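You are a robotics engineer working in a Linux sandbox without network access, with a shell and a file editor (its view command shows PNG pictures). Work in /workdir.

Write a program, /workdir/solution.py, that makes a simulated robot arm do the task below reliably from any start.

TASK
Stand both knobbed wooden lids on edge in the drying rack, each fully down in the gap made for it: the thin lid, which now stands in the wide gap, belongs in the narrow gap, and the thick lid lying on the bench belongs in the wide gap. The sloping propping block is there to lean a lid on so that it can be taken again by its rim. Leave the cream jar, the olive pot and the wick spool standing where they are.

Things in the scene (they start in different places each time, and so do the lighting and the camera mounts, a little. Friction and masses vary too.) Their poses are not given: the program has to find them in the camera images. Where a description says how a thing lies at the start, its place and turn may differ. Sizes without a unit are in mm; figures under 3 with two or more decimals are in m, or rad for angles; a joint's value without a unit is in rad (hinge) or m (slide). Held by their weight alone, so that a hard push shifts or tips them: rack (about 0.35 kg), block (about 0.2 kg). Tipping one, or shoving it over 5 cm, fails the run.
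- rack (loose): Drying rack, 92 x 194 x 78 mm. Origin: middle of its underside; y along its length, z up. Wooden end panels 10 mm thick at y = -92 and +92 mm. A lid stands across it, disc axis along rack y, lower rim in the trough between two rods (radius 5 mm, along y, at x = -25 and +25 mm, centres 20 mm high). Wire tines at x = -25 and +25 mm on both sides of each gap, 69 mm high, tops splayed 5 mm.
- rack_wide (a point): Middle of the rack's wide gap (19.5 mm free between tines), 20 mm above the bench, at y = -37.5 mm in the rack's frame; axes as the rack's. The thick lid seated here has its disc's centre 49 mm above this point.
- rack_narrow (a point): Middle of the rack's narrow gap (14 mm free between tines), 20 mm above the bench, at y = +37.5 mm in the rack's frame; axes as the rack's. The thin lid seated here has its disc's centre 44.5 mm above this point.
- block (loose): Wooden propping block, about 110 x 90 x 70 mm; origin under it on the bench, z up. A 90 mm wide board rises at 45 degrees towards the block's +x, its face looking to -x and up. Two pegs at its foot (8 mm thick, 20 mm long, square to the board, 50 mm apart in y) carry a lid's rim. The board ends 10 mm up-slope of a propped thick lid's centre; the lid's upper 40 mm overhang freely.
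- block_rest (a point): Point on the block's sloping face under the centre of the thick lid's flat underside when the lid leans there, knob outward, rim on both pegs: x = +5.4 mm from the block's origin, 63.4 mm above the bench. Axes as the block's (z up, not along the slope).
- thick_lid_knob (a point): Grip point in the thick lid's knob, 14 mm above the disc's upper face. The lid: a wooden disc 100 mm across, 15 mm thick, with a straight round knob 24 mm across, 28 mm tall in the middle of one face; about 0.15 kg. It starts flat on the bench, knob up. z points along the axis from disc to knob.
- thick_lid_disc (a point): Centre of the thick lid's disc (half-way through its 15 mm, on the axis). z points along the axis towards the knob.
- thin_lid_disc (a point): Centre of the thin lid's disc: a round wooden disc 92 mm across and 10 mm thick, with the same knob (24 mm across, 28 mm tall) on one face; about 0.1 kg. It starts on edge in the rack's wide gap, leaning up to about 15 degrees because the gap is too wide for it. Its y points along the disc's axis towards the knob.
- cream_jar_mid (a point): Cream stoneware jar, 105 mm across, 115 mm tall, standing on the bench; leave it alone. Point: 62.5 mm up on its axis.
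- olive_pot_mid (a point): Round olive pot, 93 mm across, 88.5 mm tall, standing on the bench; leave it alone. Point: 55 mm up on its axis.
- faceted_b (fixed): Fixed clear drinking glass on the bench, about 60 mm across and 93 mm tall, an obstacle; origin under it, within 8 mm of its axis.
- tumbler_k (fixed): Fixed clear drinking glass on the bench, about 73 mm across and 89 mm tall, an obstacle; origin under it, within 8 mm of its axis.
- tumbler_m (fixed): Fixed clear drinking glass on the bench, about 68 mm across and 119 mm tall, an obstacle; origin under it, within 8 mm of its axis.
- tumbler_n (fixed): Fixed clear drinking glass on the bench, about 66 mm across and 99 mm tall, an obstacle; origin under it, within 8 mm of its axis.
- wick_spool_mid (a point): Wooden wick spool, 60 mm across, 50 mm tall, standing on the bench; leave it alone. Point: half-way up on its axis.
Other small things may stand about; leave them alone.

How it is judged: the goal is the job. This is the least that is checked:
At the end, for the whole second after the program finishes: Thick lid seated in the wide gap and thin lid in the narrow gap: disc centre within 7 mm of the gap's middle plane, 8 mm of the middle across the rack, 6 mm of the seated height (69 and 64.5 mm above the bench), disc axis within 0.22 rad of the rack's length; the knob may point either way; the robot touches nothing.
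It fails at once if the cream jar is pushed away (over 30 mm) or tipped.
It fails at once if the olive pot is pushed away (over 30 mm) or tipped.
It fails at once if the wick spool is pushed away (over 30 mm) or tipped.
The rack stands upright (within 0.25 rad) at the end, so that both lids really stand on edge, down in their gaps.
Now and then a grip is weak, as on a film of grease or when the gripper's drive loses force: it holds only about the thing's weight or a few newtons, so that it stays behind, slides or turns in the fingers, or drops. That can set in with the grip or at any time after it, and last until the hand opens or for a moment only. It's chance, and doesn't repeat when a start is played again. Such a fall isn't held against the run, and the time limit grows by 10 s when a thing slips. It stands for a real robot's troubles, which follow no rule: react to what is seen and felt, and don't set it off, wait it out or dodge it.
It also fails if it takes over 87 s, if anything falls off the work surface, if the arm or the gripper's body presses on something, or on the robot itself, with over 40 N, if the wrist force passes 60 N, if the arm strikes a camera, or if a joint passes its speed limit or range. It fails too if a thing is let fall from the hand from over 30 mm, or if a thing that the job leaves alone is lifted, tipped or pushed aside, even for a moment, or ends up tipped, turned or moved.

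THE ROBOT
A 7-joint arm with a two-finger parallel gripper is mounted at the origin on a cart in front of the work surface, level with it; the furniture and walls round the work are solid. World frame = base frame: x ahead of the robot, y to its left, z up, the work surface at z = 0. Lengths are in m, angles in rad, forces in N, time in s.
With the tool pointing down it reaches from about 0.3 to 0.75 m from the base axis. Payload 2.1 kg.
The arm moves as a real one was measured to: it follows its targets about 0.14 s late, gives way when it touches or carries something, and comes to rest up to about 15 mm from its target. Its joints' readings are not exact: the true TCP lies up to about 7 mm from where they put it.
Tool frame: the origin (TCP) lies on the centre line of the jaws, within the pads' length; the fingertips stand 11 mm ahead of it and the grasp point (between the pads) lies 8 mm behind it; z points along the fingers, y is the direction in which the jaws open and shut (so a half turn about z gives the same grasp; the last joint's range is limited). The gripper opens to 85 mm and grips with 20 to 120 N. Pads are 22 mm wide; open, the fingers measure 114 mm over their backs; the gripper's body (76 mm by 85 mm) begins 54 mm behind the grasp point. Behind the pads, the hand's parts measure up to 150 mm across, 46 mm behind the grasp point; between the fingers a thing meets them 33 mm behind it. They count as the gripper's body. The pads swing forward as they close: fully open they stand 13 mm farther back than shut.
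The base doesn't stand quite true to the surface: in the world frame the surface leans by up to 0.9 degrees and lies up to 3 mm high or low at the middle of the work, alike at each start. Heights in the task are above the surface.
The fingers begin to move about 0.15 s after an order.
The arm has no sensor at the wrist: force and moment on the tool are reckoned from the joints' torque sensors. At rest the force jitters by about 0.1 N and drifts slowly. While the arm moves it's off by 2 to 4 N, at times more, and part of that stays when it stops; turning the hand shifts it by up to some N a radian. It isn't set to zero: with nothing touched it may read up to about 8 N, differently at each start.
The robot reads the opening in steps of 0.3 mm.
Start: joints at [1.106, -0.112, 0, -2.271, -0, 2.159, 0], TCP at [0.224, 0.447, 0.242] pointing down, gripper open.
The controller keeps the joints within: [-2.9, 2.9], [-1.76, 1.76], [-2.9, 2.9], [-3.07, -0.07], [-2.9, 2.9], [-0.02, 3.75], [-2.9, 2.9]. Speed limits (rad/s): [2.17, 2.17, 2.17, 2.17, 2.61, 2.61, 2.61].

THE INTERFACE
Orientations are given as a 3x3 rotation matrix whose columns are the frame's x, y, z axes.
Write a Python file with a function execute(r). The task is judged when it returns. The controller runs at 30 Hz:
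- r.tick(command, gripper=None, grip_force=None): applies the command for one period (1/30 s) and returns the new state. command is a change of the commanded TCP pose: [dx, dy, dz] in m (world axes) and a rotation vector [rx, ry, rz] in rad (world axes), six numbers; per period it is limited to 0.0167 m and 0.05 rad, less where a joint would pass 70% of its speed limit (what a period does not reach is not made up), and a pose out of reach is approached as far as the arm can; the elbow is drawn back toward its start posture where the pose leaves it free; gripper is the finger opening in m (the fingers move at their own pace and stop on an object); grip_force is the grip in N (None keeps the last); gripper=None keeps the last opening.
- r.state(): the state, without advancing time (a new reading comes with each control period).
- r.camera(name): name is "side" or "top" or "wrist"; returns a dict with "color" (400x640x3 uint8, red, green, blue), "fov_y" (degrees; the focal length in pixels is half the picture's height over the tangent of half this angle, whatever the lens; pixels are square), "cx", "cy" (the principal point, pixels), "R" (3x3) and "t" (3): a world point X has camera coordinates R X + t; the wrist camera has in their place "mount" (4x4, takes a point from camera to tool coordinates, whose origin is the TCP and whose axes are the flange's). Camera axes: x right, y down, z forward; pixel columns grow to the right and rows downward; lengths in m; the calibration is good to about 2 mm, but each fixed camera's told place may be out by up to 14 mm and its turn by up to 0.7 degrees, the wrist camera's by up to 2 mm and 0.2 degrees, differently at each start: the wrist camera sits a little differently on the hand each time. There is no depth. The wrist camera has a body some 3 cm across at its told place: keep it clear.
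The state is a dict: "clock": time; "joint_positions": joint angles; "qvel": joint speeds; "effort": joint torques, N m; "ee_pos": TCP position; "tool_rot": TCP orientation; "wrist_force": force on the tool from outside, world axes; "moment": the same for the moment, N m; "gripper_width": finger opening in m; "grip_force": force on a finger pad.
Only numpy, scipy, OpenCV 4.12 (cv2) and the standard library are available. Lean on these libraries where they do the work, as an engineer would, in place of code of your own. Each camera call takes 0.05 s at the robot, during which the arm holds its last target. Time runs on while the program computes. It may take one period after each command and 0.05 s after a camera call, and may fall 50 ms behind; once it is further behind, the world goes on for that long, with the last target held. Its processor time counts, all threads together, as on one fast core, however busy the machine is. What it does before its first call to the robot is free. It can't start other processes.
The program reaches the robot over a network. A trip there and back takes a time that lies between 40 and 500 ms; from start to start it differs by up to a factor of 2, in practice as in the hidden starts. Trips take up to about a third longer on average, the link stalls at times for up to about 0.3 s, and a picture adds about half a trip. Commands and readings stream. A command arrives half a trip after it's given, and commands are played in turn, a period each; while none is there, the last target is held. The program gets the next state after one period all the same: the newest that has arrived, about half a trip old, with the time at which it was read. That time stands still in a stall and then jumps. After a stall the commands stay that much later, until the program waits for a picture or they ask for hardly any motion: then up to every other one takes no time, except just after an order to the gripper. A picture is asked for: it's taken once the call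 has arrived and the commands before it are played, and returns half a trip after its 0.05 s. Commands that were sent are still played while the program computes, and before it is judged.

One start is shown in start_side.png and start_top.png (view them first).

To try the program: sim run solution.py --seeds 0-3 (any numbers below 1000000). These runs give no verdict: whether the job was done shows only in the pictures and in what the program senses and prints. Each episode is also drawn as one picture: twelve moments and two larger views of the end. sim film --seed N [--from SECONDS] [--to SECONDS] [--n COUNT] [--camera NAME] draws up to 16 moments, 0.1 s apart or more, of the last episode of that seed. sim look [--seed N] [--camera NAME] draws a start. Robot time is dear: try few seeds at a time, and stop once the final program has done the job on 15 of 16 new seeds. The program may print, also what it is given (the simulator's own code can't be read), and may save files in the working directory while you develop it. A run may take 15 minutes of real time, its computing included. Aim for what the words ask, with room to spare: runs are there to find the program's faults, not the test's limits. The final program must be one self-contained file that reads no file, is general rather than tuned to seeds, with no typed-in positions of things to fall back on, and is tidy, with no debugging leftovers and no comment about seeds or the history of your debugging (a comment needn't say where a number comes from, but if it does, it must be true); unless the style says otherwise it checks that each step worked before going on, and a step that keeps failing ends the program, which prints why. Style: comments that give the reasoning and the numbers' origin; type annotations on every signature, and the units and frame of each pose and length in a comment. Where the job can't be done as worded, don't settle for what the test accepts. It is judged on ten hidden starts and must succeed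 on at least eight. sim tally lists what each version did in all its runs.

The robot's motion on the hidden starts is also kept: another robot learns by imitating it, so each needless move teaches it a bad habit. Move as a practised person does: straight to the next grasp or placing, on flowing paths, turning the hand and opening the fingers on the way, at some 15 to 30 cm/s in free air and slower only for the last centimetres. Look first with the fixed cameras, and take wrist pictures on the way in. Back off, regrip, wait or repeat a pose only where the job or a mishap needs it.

```bash
cd /workdir; ls -la; sim --help; nproc; python3 -V
```

View /workdir/start_side.png

View /workdir/start_top.png

```text
total 708
drwxr-xr-x  3 agent agent   4096 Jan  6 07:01 .
drwxr-xr-x 23 root  root    4096 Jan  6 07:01 ..
drwxr-xr-x  2 agent agent   4096 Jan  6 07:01 pics
-rw-r--r--  1 agent agent 370952 Jan  1  1970 start_side.png
-rw-r--r--  1 agent agent 337614 Jan  1  1970 start_top.png
usage: sim [-h] {run,look,film,tally} ...

positional arguments:
  {run,look,film,tally}

options:
  -h, --help            show this help message and exit
4
Python 3.13.15
```

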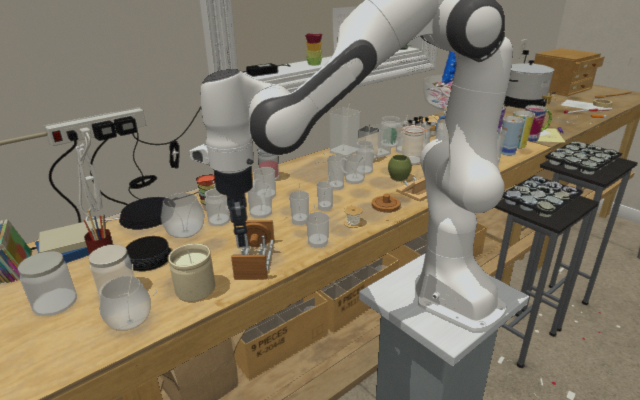

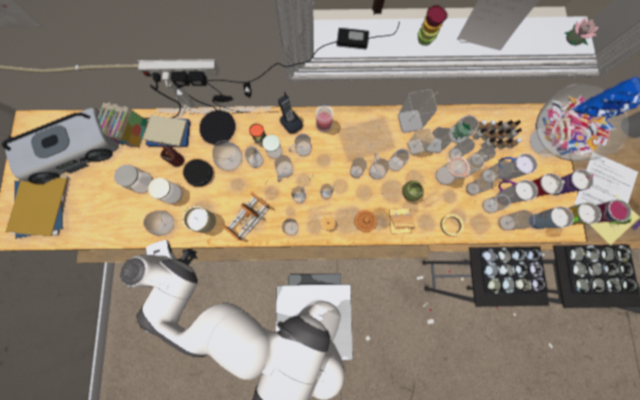

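```bash
cd /workdir; sim run --help; sim look --help; sim film --help; sim tally; ls pics; python3 -c "
import cv2,scipy,numpy;print(cv2.__version__,scipy.__version__,numpy.__version__)"; pip list 2>/dev/null
```

```bash
cd /workdir; mkdir -p dev; python3 -c "
import cv2
a=cv2.imread('start_top.png');b=cv2.imread('start_side.png')
cv2.imwrite('dev/a.png',cv2.resize(a[130:270,170:490],None,fx=5,fy=5,interpolation=cv2.INTER_CUBIC))
cv2.imwrite('dev/b.png',cv2.resize(b[130:310,150:470],None,fx=5,fy=5,interpolation=cv2.INTER_CUBIC))"
```

View /workdir/dev/a.png

View /workdir/dev/b.png

```text
usage: sim run [-h] [--seeds SEEDS] [--film] program

positional arguments:
  program

options:
  -h, --help     show this help message and exit
  --seeds SEEDS
  --film
usage: sim look [-h] [--seed SEED] [--camera CAMERA]

options:
  -h, --help       show this help message and exit
  --seed SEED
  --camera CAMERA
usage: sim film [-h] [--seed SEED] [--from START] [--to STOP] [--n N]
                [--camera CAMERA]

options:
  -h, --help       show this help message and exit
  --seed SEED
  --from START
  --to STOP
  --n N
  --camera CAMERA
no runs yet
4.12.0 1.16.1 2.3.5
```

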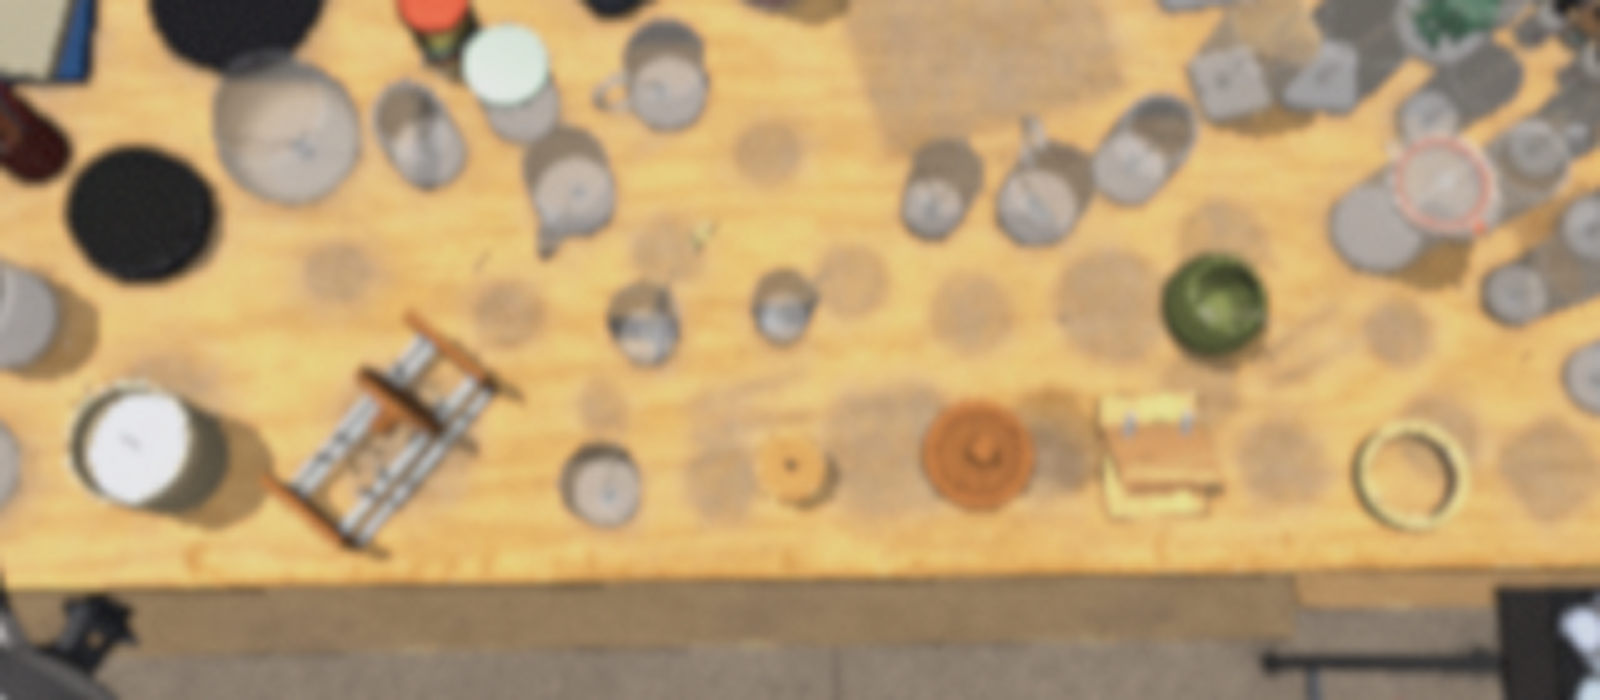

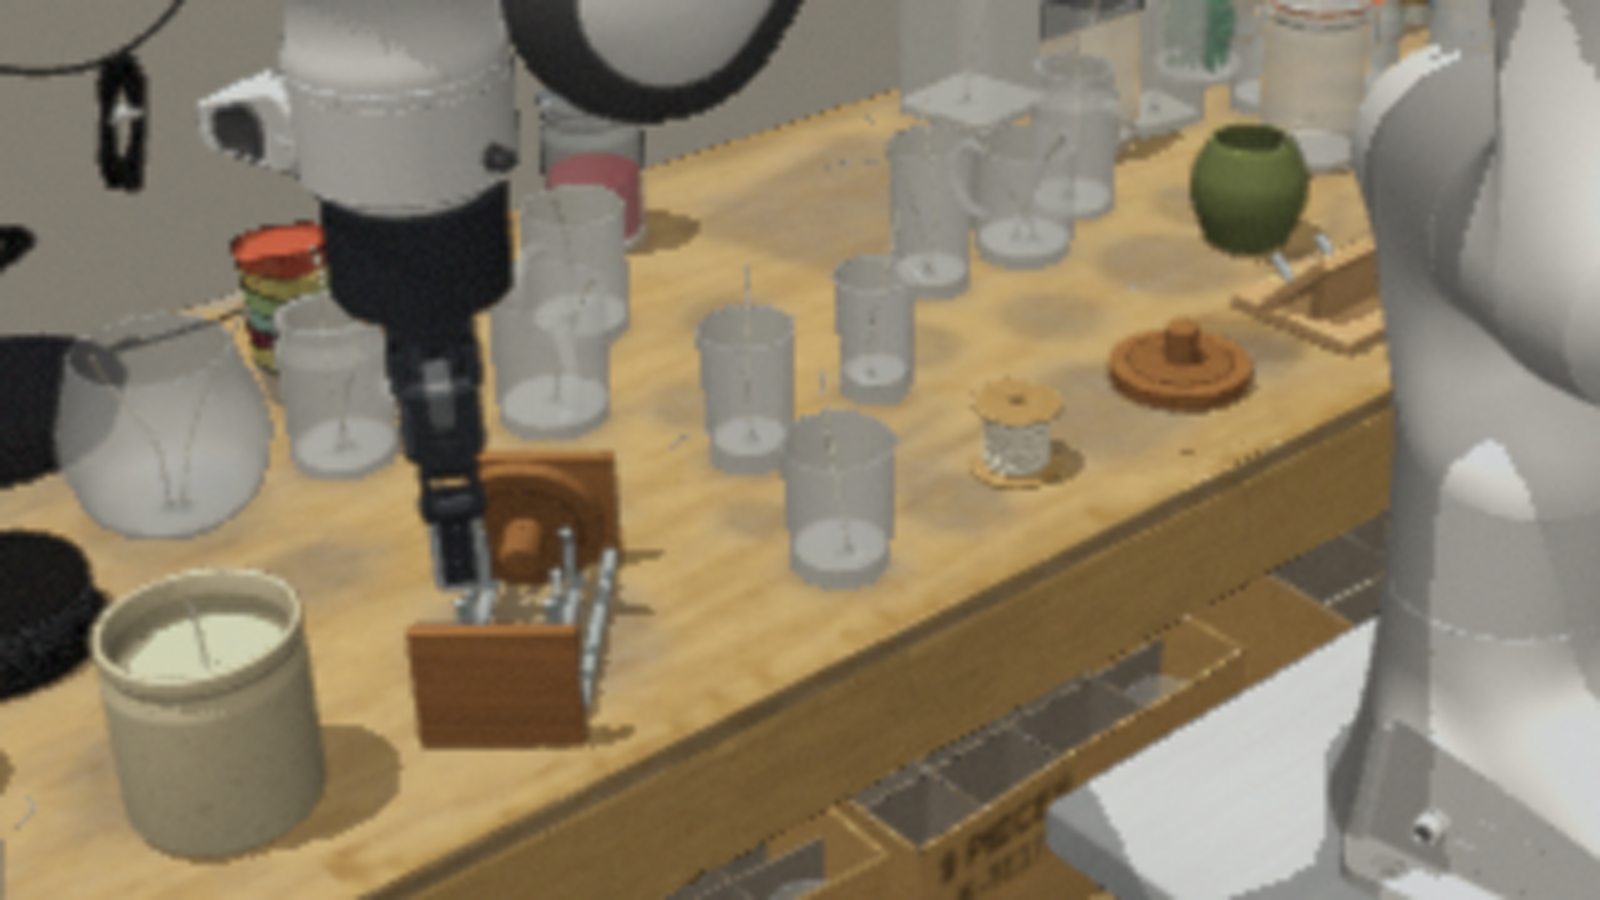

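```bash
cd /workdir; for s in 0 1 2 3 4 5 6 7 8 9 10 11; do sim look --seed $s --camera top; done; sim look --seed 0 --camera wrist;  sim look --seed 0; ls pics
```

```text
picture: /workdir/pics/look_1.png
picture: /workdir/pics/look_2.png
picture: /workdir/pics/look_3.png
picture: /workdir/pics/look_4.png
picture: /workdir/pics/look_5.png
picture: /workdir/pics/look_6.png
picture: /workdir/pics/look_7.png
picture: /workdir/pics/look_8.png
picture: /workdir/pics/look_9.png
picture: /workdir/pics/look_10.png
picture: /workdir/pics/look_11.png
picture: /workdir/pics/look_12.png
picture: /workdir/pics/look_13.png
picture: /workdir/pics/look_14.png
look_1.png
look_10.png
look_11.png
look_12.png
look_13.png
look_14.png
look_2.png
look_3.png
look_4.png
look_5.png
look_6.png
look_7.png
look_8.png
look_9.png
```

```bash
cd /workdir; python3 -c "
import cv2,numpy as np
ims=[cv2.imread(f'pics/look_{i}.png') for i in range(1,15)]
print([i.shape for i in ims])
c=[cv2.resize(a[140:270,170:490],None,fx=2.5,fy=2.5,interpolation=cv2.INTER_CUBIC) for a in ims[:12]]
cv2.imwrite('dev/a.png',np.vstack([np.hstack(c[i:i+2]) for i in range(0,12,2)]))
"
```

View /workdir/dev/a.png

View /workdir/pics/look_13.png

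```text
[(400, 640, 3), (400, 640, 3), (400, 640, 3), (400, 640, 3), (400, 640, 3), (400, 640, 3), (400, 640, 3), (400, 640, 3), (400, 640, 3), (400, 640, 3), (400, 640, 3), (400, 640, 3), (400, 640, 3), (400, 640, 3)]
```

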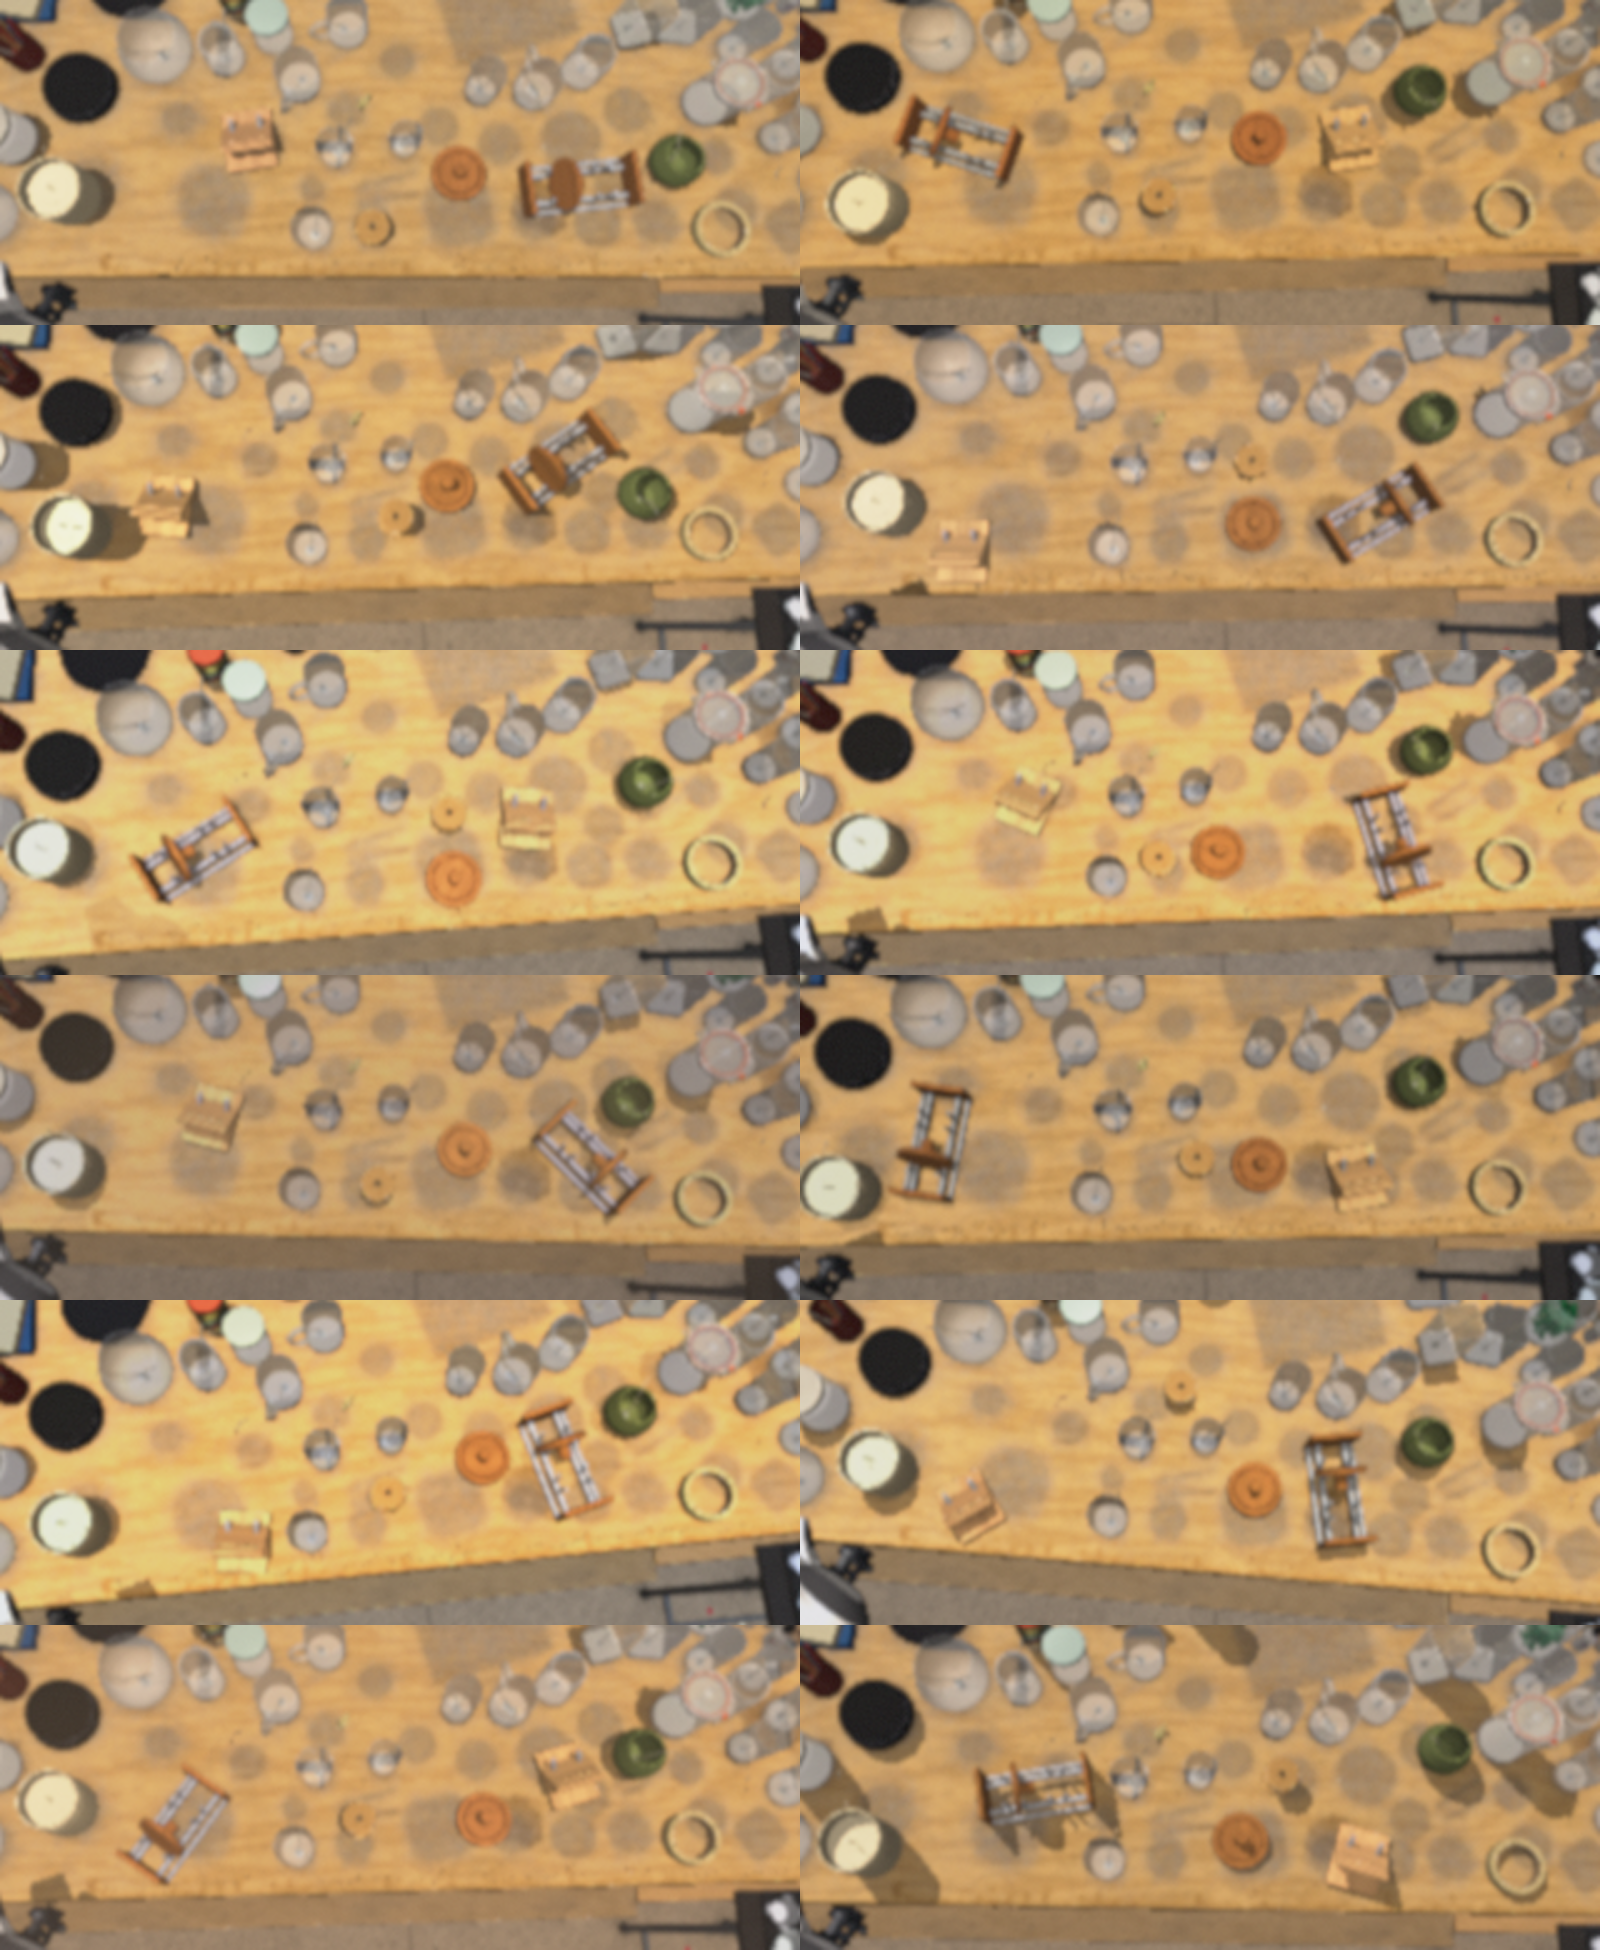

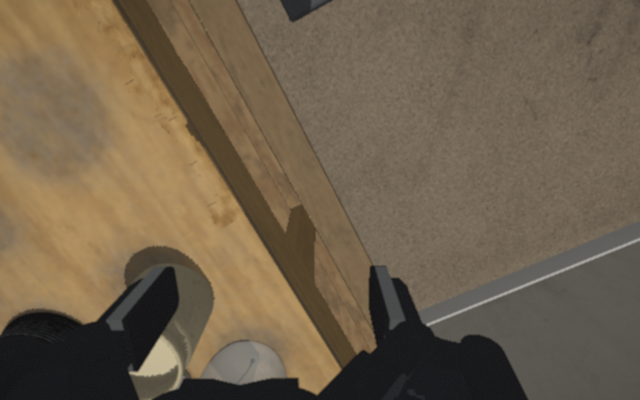

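```bash
cd /workdir; cat > dev/survey.py <<'EOF'
import numpy as np, pickle, time
from scipy.spatial.transform import Rotation as Rot
def execute(r):
    log=[];pics=[]
    s=r.state(); print(s)
    for n in ('top','side','wrist'):
        c=r.camera(n); print(n,{k:v for k,v in c.items() if k!='color'}, r.state()['clock']); pics.append((n,c,r.state()))
    p=np.array(s['ee_pos']);R=np.array(s['tool_rot'])
    def go(p1,R1,T,g=None):
        nonlocal p,R
        n=int(T*30);p0=p.copy();R0=R.copy();rv=Rot.from_matrix(R1@R0.T).as_rotvec()
        for i in range(1,n+1):
            u=i/n;u=u**3*(10-15*u+6*u*u)
            pn=p0+(np.array(p1)-p0)*u;Rn=Rot.from_rotvec(rv*u).as_matrix()@R0
            st=r.tick(np.r_[pn-p,Rot.from_matrix(Rn@R.T).as_rotvec()],g);p,R=pn,Rn;log.append((p.copy(),R.copy(),st))
    def hold(n,g=None):
        for i in range(n): log.append((p.copy(),R.copy(),r.tick(np.zeros(6),g)))
    def snap():
        a=r.state();c=r.camera('wrist');b=r.state();pics.append(('wrist',c,b));print(a['clock'],b['clock'],p,b['ee_pos']-p,Rot.from_matrix(b['tool_rot']@R.T).as_rotvec(),b['wrist_force'])
    def down(y): return Rot.from_euler('z',y).as_matrix()@np.diag([1.,-1,-1])
    y0=np.arctan2(R[1,0],R[0,0]);print('yaw',y0)
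    for tgt,yaw,T in [((.42,.27,.22),.5,2),((.5,.2,.2),0.,1.2),((.48,-.1,.22),0,1.8),((.48,-.25,.2),0,1.2),((.45,-.3,.2),-.8,1.2)]:
        go(tgt,down(yaw),T);hold(20);snap()
    hold(30,0.0);snap()
    for n in ('top','side'): pics.append((n,r.camera(n),r.state()))
    pickle.dump((log,pics),open(f'dev/survey_{int(time.time()*1000)}.pkl','wb'))
EOF
time sim run dev/survey.py --seeds 0-1; ls dev
```

```text
seed 0: ran (14.92 s)
  peaks (forces smoothed over 0.04 s; joint_speed as a share of its limit): {'wrist_N': 1.17, 'joint_speed': 0.39}
  printed:
    {'clock': 0.0, 'joint_positions': array([ 1.10597031e+00, -1.10931552e-01, -5.99883744e-04, -2.27014900e+00,
            4.62588122e-09,  2.15906632e+00,  5.59160878e-05]), 'qvel': array([-0.00170978, -0.00040645, -0.00134603, -0.00054132,  0.00060136,
            0.00252621,  0.00021783]), 'effort': array([  1.00546595, -27.94612166,   0.9619703 ,  22.94749867,
             0.80210986,   1.96039689,  -0.17992254]), 'ee_pos': array([0.22447516, 0.44697901, 0.24226388]), 'tool_rot': array([[ 4.48850100e-01,  8.93607057e-01, -1.27184104e-04],
           [ 8.93607053e-01, -4.48850113e-01, -1.05263618e-04],
           [-1.51150911e-04, -6.64050270e-05, -9.99999986e-01]]), 'wrist_force': array([ 2.24587784,  2.55310845, -4.16396347]), 'moment': array([ 0.30002975, -0.53289544, -0.16717696]), 'grip_force': 0.0, 'gripper_width': 0.08526399999999999}
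    top {'fov_y': 66.47042536354938, 'cx': 316.6142988105111, 'cy': 199.95704754304174, 'R': array([[-0.01043427, -0.99993575,  0.00442882],
           [-0.97792918,  0.00928014, -0.20873044],
           [ 0.20867593, -0.00650903, -0.97796318]]), 't': array([0.00580729, 0.54009665, 1.27311681])} 0.1167
    side {'fov_y': 47.23586934696706, 'cx': 320.3966147517982, 'cy': 199.48544524236362, 'R': array([[-0.62999029, -0.77636309, -0.01930265],
           [-0.33763763,  0.29619461, -0.89345934],
           [ 0.69936619, -0.55635341, -0.44872912]]), 't': array([0.30409121, 0.2274576 , 1.19070534])} 0.2667
    wrist {'fov_y': 61.602464046760915, 'cx': 321.9791009578012, 'cy': 195.97450104137593, 'mount': array([[ 4.33921226e-05,  9.44551320e-01,  3.28363825e-01,
            -8.57954897e-02],
           [-9.99999476e-01,  3.76780809e-04, -9.51678251e-04,
            -2.16277940e-02],
           [-1.02263014e-03, -3.28363612e-01,  9.44550842e-01,
            -1.31397193e-01],
           [ 0.00000000e+00,  0.00000000e+00,  0.00000000e+00,
             1.00000000e+00]])} 0.45
    yaw 1.1053182058256685
    3.1167 3.2917 [0.42 0.27 0.22] [-0.00569372 -0.00150138 -0.0008122 ] [0.00595959 0.00972873 0.01429427] [ 6.50287937  0.63867694 -5.91483421]
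    5.1583 5.325 [0.5 0.2 0.2] [-0.00478302 -0.00371659 -0.00175758] [-0.0115756   0.00022569  0.02104422] [ 7.72658194 -3.67283217 -5.10836228]
    7.7917 7.975 [ 0.48 -0.1   0.22] [ 0.00510485  0.00200823 -0.00671751] [-0.00094808  0.00116586 -0.01217413] [ 9.35871418 -2.58457106 -5.42721793]
    9.8417 10.0417 [ 0.48 -0.25  0.2 ] [-0.00510293  0.00344984 -0.00184043] [-0.00983351  0.00911781 -0.00295346] [ 8.0044797  -4.56108294 -4.11761889]
    11.9 12.0833 [ 0.45 -0.3   0.2 ] [-0.00481596  0.00324573 -0.00213271] [-0.00568347  0.00889934  0.0221871 ] [  6.79594233 -10.32200764  -6.12739912]
    13.0833 13.2583 [ 0.45 -0.3   0.2 ] [-0.0045923   0.00361247 -0.00229306] [-0.00362476  0.00782893  0.02115544] [  7.0532381  -10.27897733  -6.10354115]
seed 1: ran (14.54 s)
  peaks (forces smoothed over 0.04 s; joint_speed as a share of its limit): {'wrist_N': 1.18, 'joint_speed': 0.39}
  printed:
    {'clock': 0.0, 'joint_positions': array([ 1.10600621e+00, -1.10898651e-01, -6.49949822e-04, -2.27018473e+00,
            1.01460033e-05,  2.15916127e+00, -1.50433637e-05]), 'qvel': array([-0.00146086,  0.00022572,  0.00190161,  0.00093127,  0.00081503,
            0.00123412,  0.00070551]), 'effort': array([  1.40156778, -26.60809851,   1.40319147,  23.93754775,
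             0.55279788,   3.09303816,  -0.2237433 ]), 'ee_pos': array([0.22448282, 0.4469839 , 0.24223958]), 'tool_rot': array([[ 4.48804107e-01,  8.93630157e-01, -1.27845899e-04],
           [ 8.93630157e-01, -4.48804118e-01, -7.54782083e-05],
           [-1.24827369e-04, -8.03720210e-05, -9.99999989e-01]]), 'wrist_force': array([-0.10700216, -3.69128189, -1.10765829]), 'moment': array([-0.15649433,  0.05263755, -0.20073929]), 'grip_force': 0.0, 'gripper_width': 0.08526399999999999}
    top {'fov_y': 66.47042536354938, 'cx': 316.6142988105111, 'cy': 199.95704754304174, 'R': array([[-0.01874715, -0.99982196,  0.00214246],
           [-0.98249088,  0.01802482, -0.18543669],
           [ 0.18536506, -0.00558136, -0.98265388]]), 't': array([0.00321435, 0.4978967 , 1.2766607 ])} 0.0917
    side {'fov_y': 47.23586934696706, 'cx': 320.3966147517982, 'cy': 199.48544524236362, 'R': array([[-0.64283064, -0.76595363, -0.00915419],
           [-0.34894413,  0.30344994, -0.88665446],
           [ 0.68191404, -0.56677435, -0.46234194]]), 't': array([0.29538026, 0.23640935, 1.20139495])} 0.2333
    wrist {'fov_y': 61.602464046760915, 'cx': 321.9791009578012, 'cy': 195.97450104137593, 'mount': array([[ 4.33921226e-05,  9.44551320e-01,  3.28363825e-01,
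            -8.57957250e-02],
           [-9.99999476e-01,  3.76780809e-04, -9.51678251e-04,
            -2.16275747e-02],
           [-1.02263014e-03, -3.28363612e-01,  9.44550842e-01,
            -1.31399714e-01],
           [ 0.00000000e+00,  0.00000000e+00,  0.00000000e+00,
             1.00000000e+00]])} 0.375
    yaw 1.1053696752707993
    3.0333 3.1917 [0.42 0.27 0.22] [-0.00568637 -0.00149183 -0.00079823] [0.0059389  0.00971803 0.01421145] [-3.97820132 -2.78547807 -2.28311871]
    5.0583 5.2 [0.5 0.2 0.2] [-0.0048406  -0.00379253 -0.00174502] [-0.0116109   0.00041671  0.02085032] [-6.99144228 -3.43011063 -1.75976975]
    7.6583 7.8 [ 0.48 -0.1   0.22] [ 0.00509234  0.00207194 -0.00671108] [-0.00090578  0.00119947 -0.0121381 ] [-5.05603591 -3.47081749 -0.29528387]
    9.6667 9.8083 [ 0.48 -0.25  0.2 ] [-0.00508495  0.00343273 -0.00186953] [-0.00975314  0.00916327 -0.00284856] [-6.23279822 -3.5847299  -0.60009194]
    11.6833 11.8167 [ 0.45 -0.3   0.2 ] [-0.00477343  0.00317065 -0.00211122] [-0.00581207  0.00886726  0.02210664] [-7.57069088 -0.06374437 -1.83829338]
    12.8167 12.9583 [ 0.45 -0.3   0.2 ] [-0.00457388  0.00364132 -0.0023469 ] [-0.00361975  0.00804921  0.02127901] [-7.66158617 -0.1510086  -1.39729943]
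seed 0 drawn, picture: /workdir/pics/film_2_0.png
seed 1 drawn, picture: /workdir/pics/film_2_1.png
2 run
a.png
b.png
survey.py
survey_1799219051610.pkl
survey_1799219052378.pkl

real	0m36.341s
user	0m0.031s
sys	0m0.015s
```

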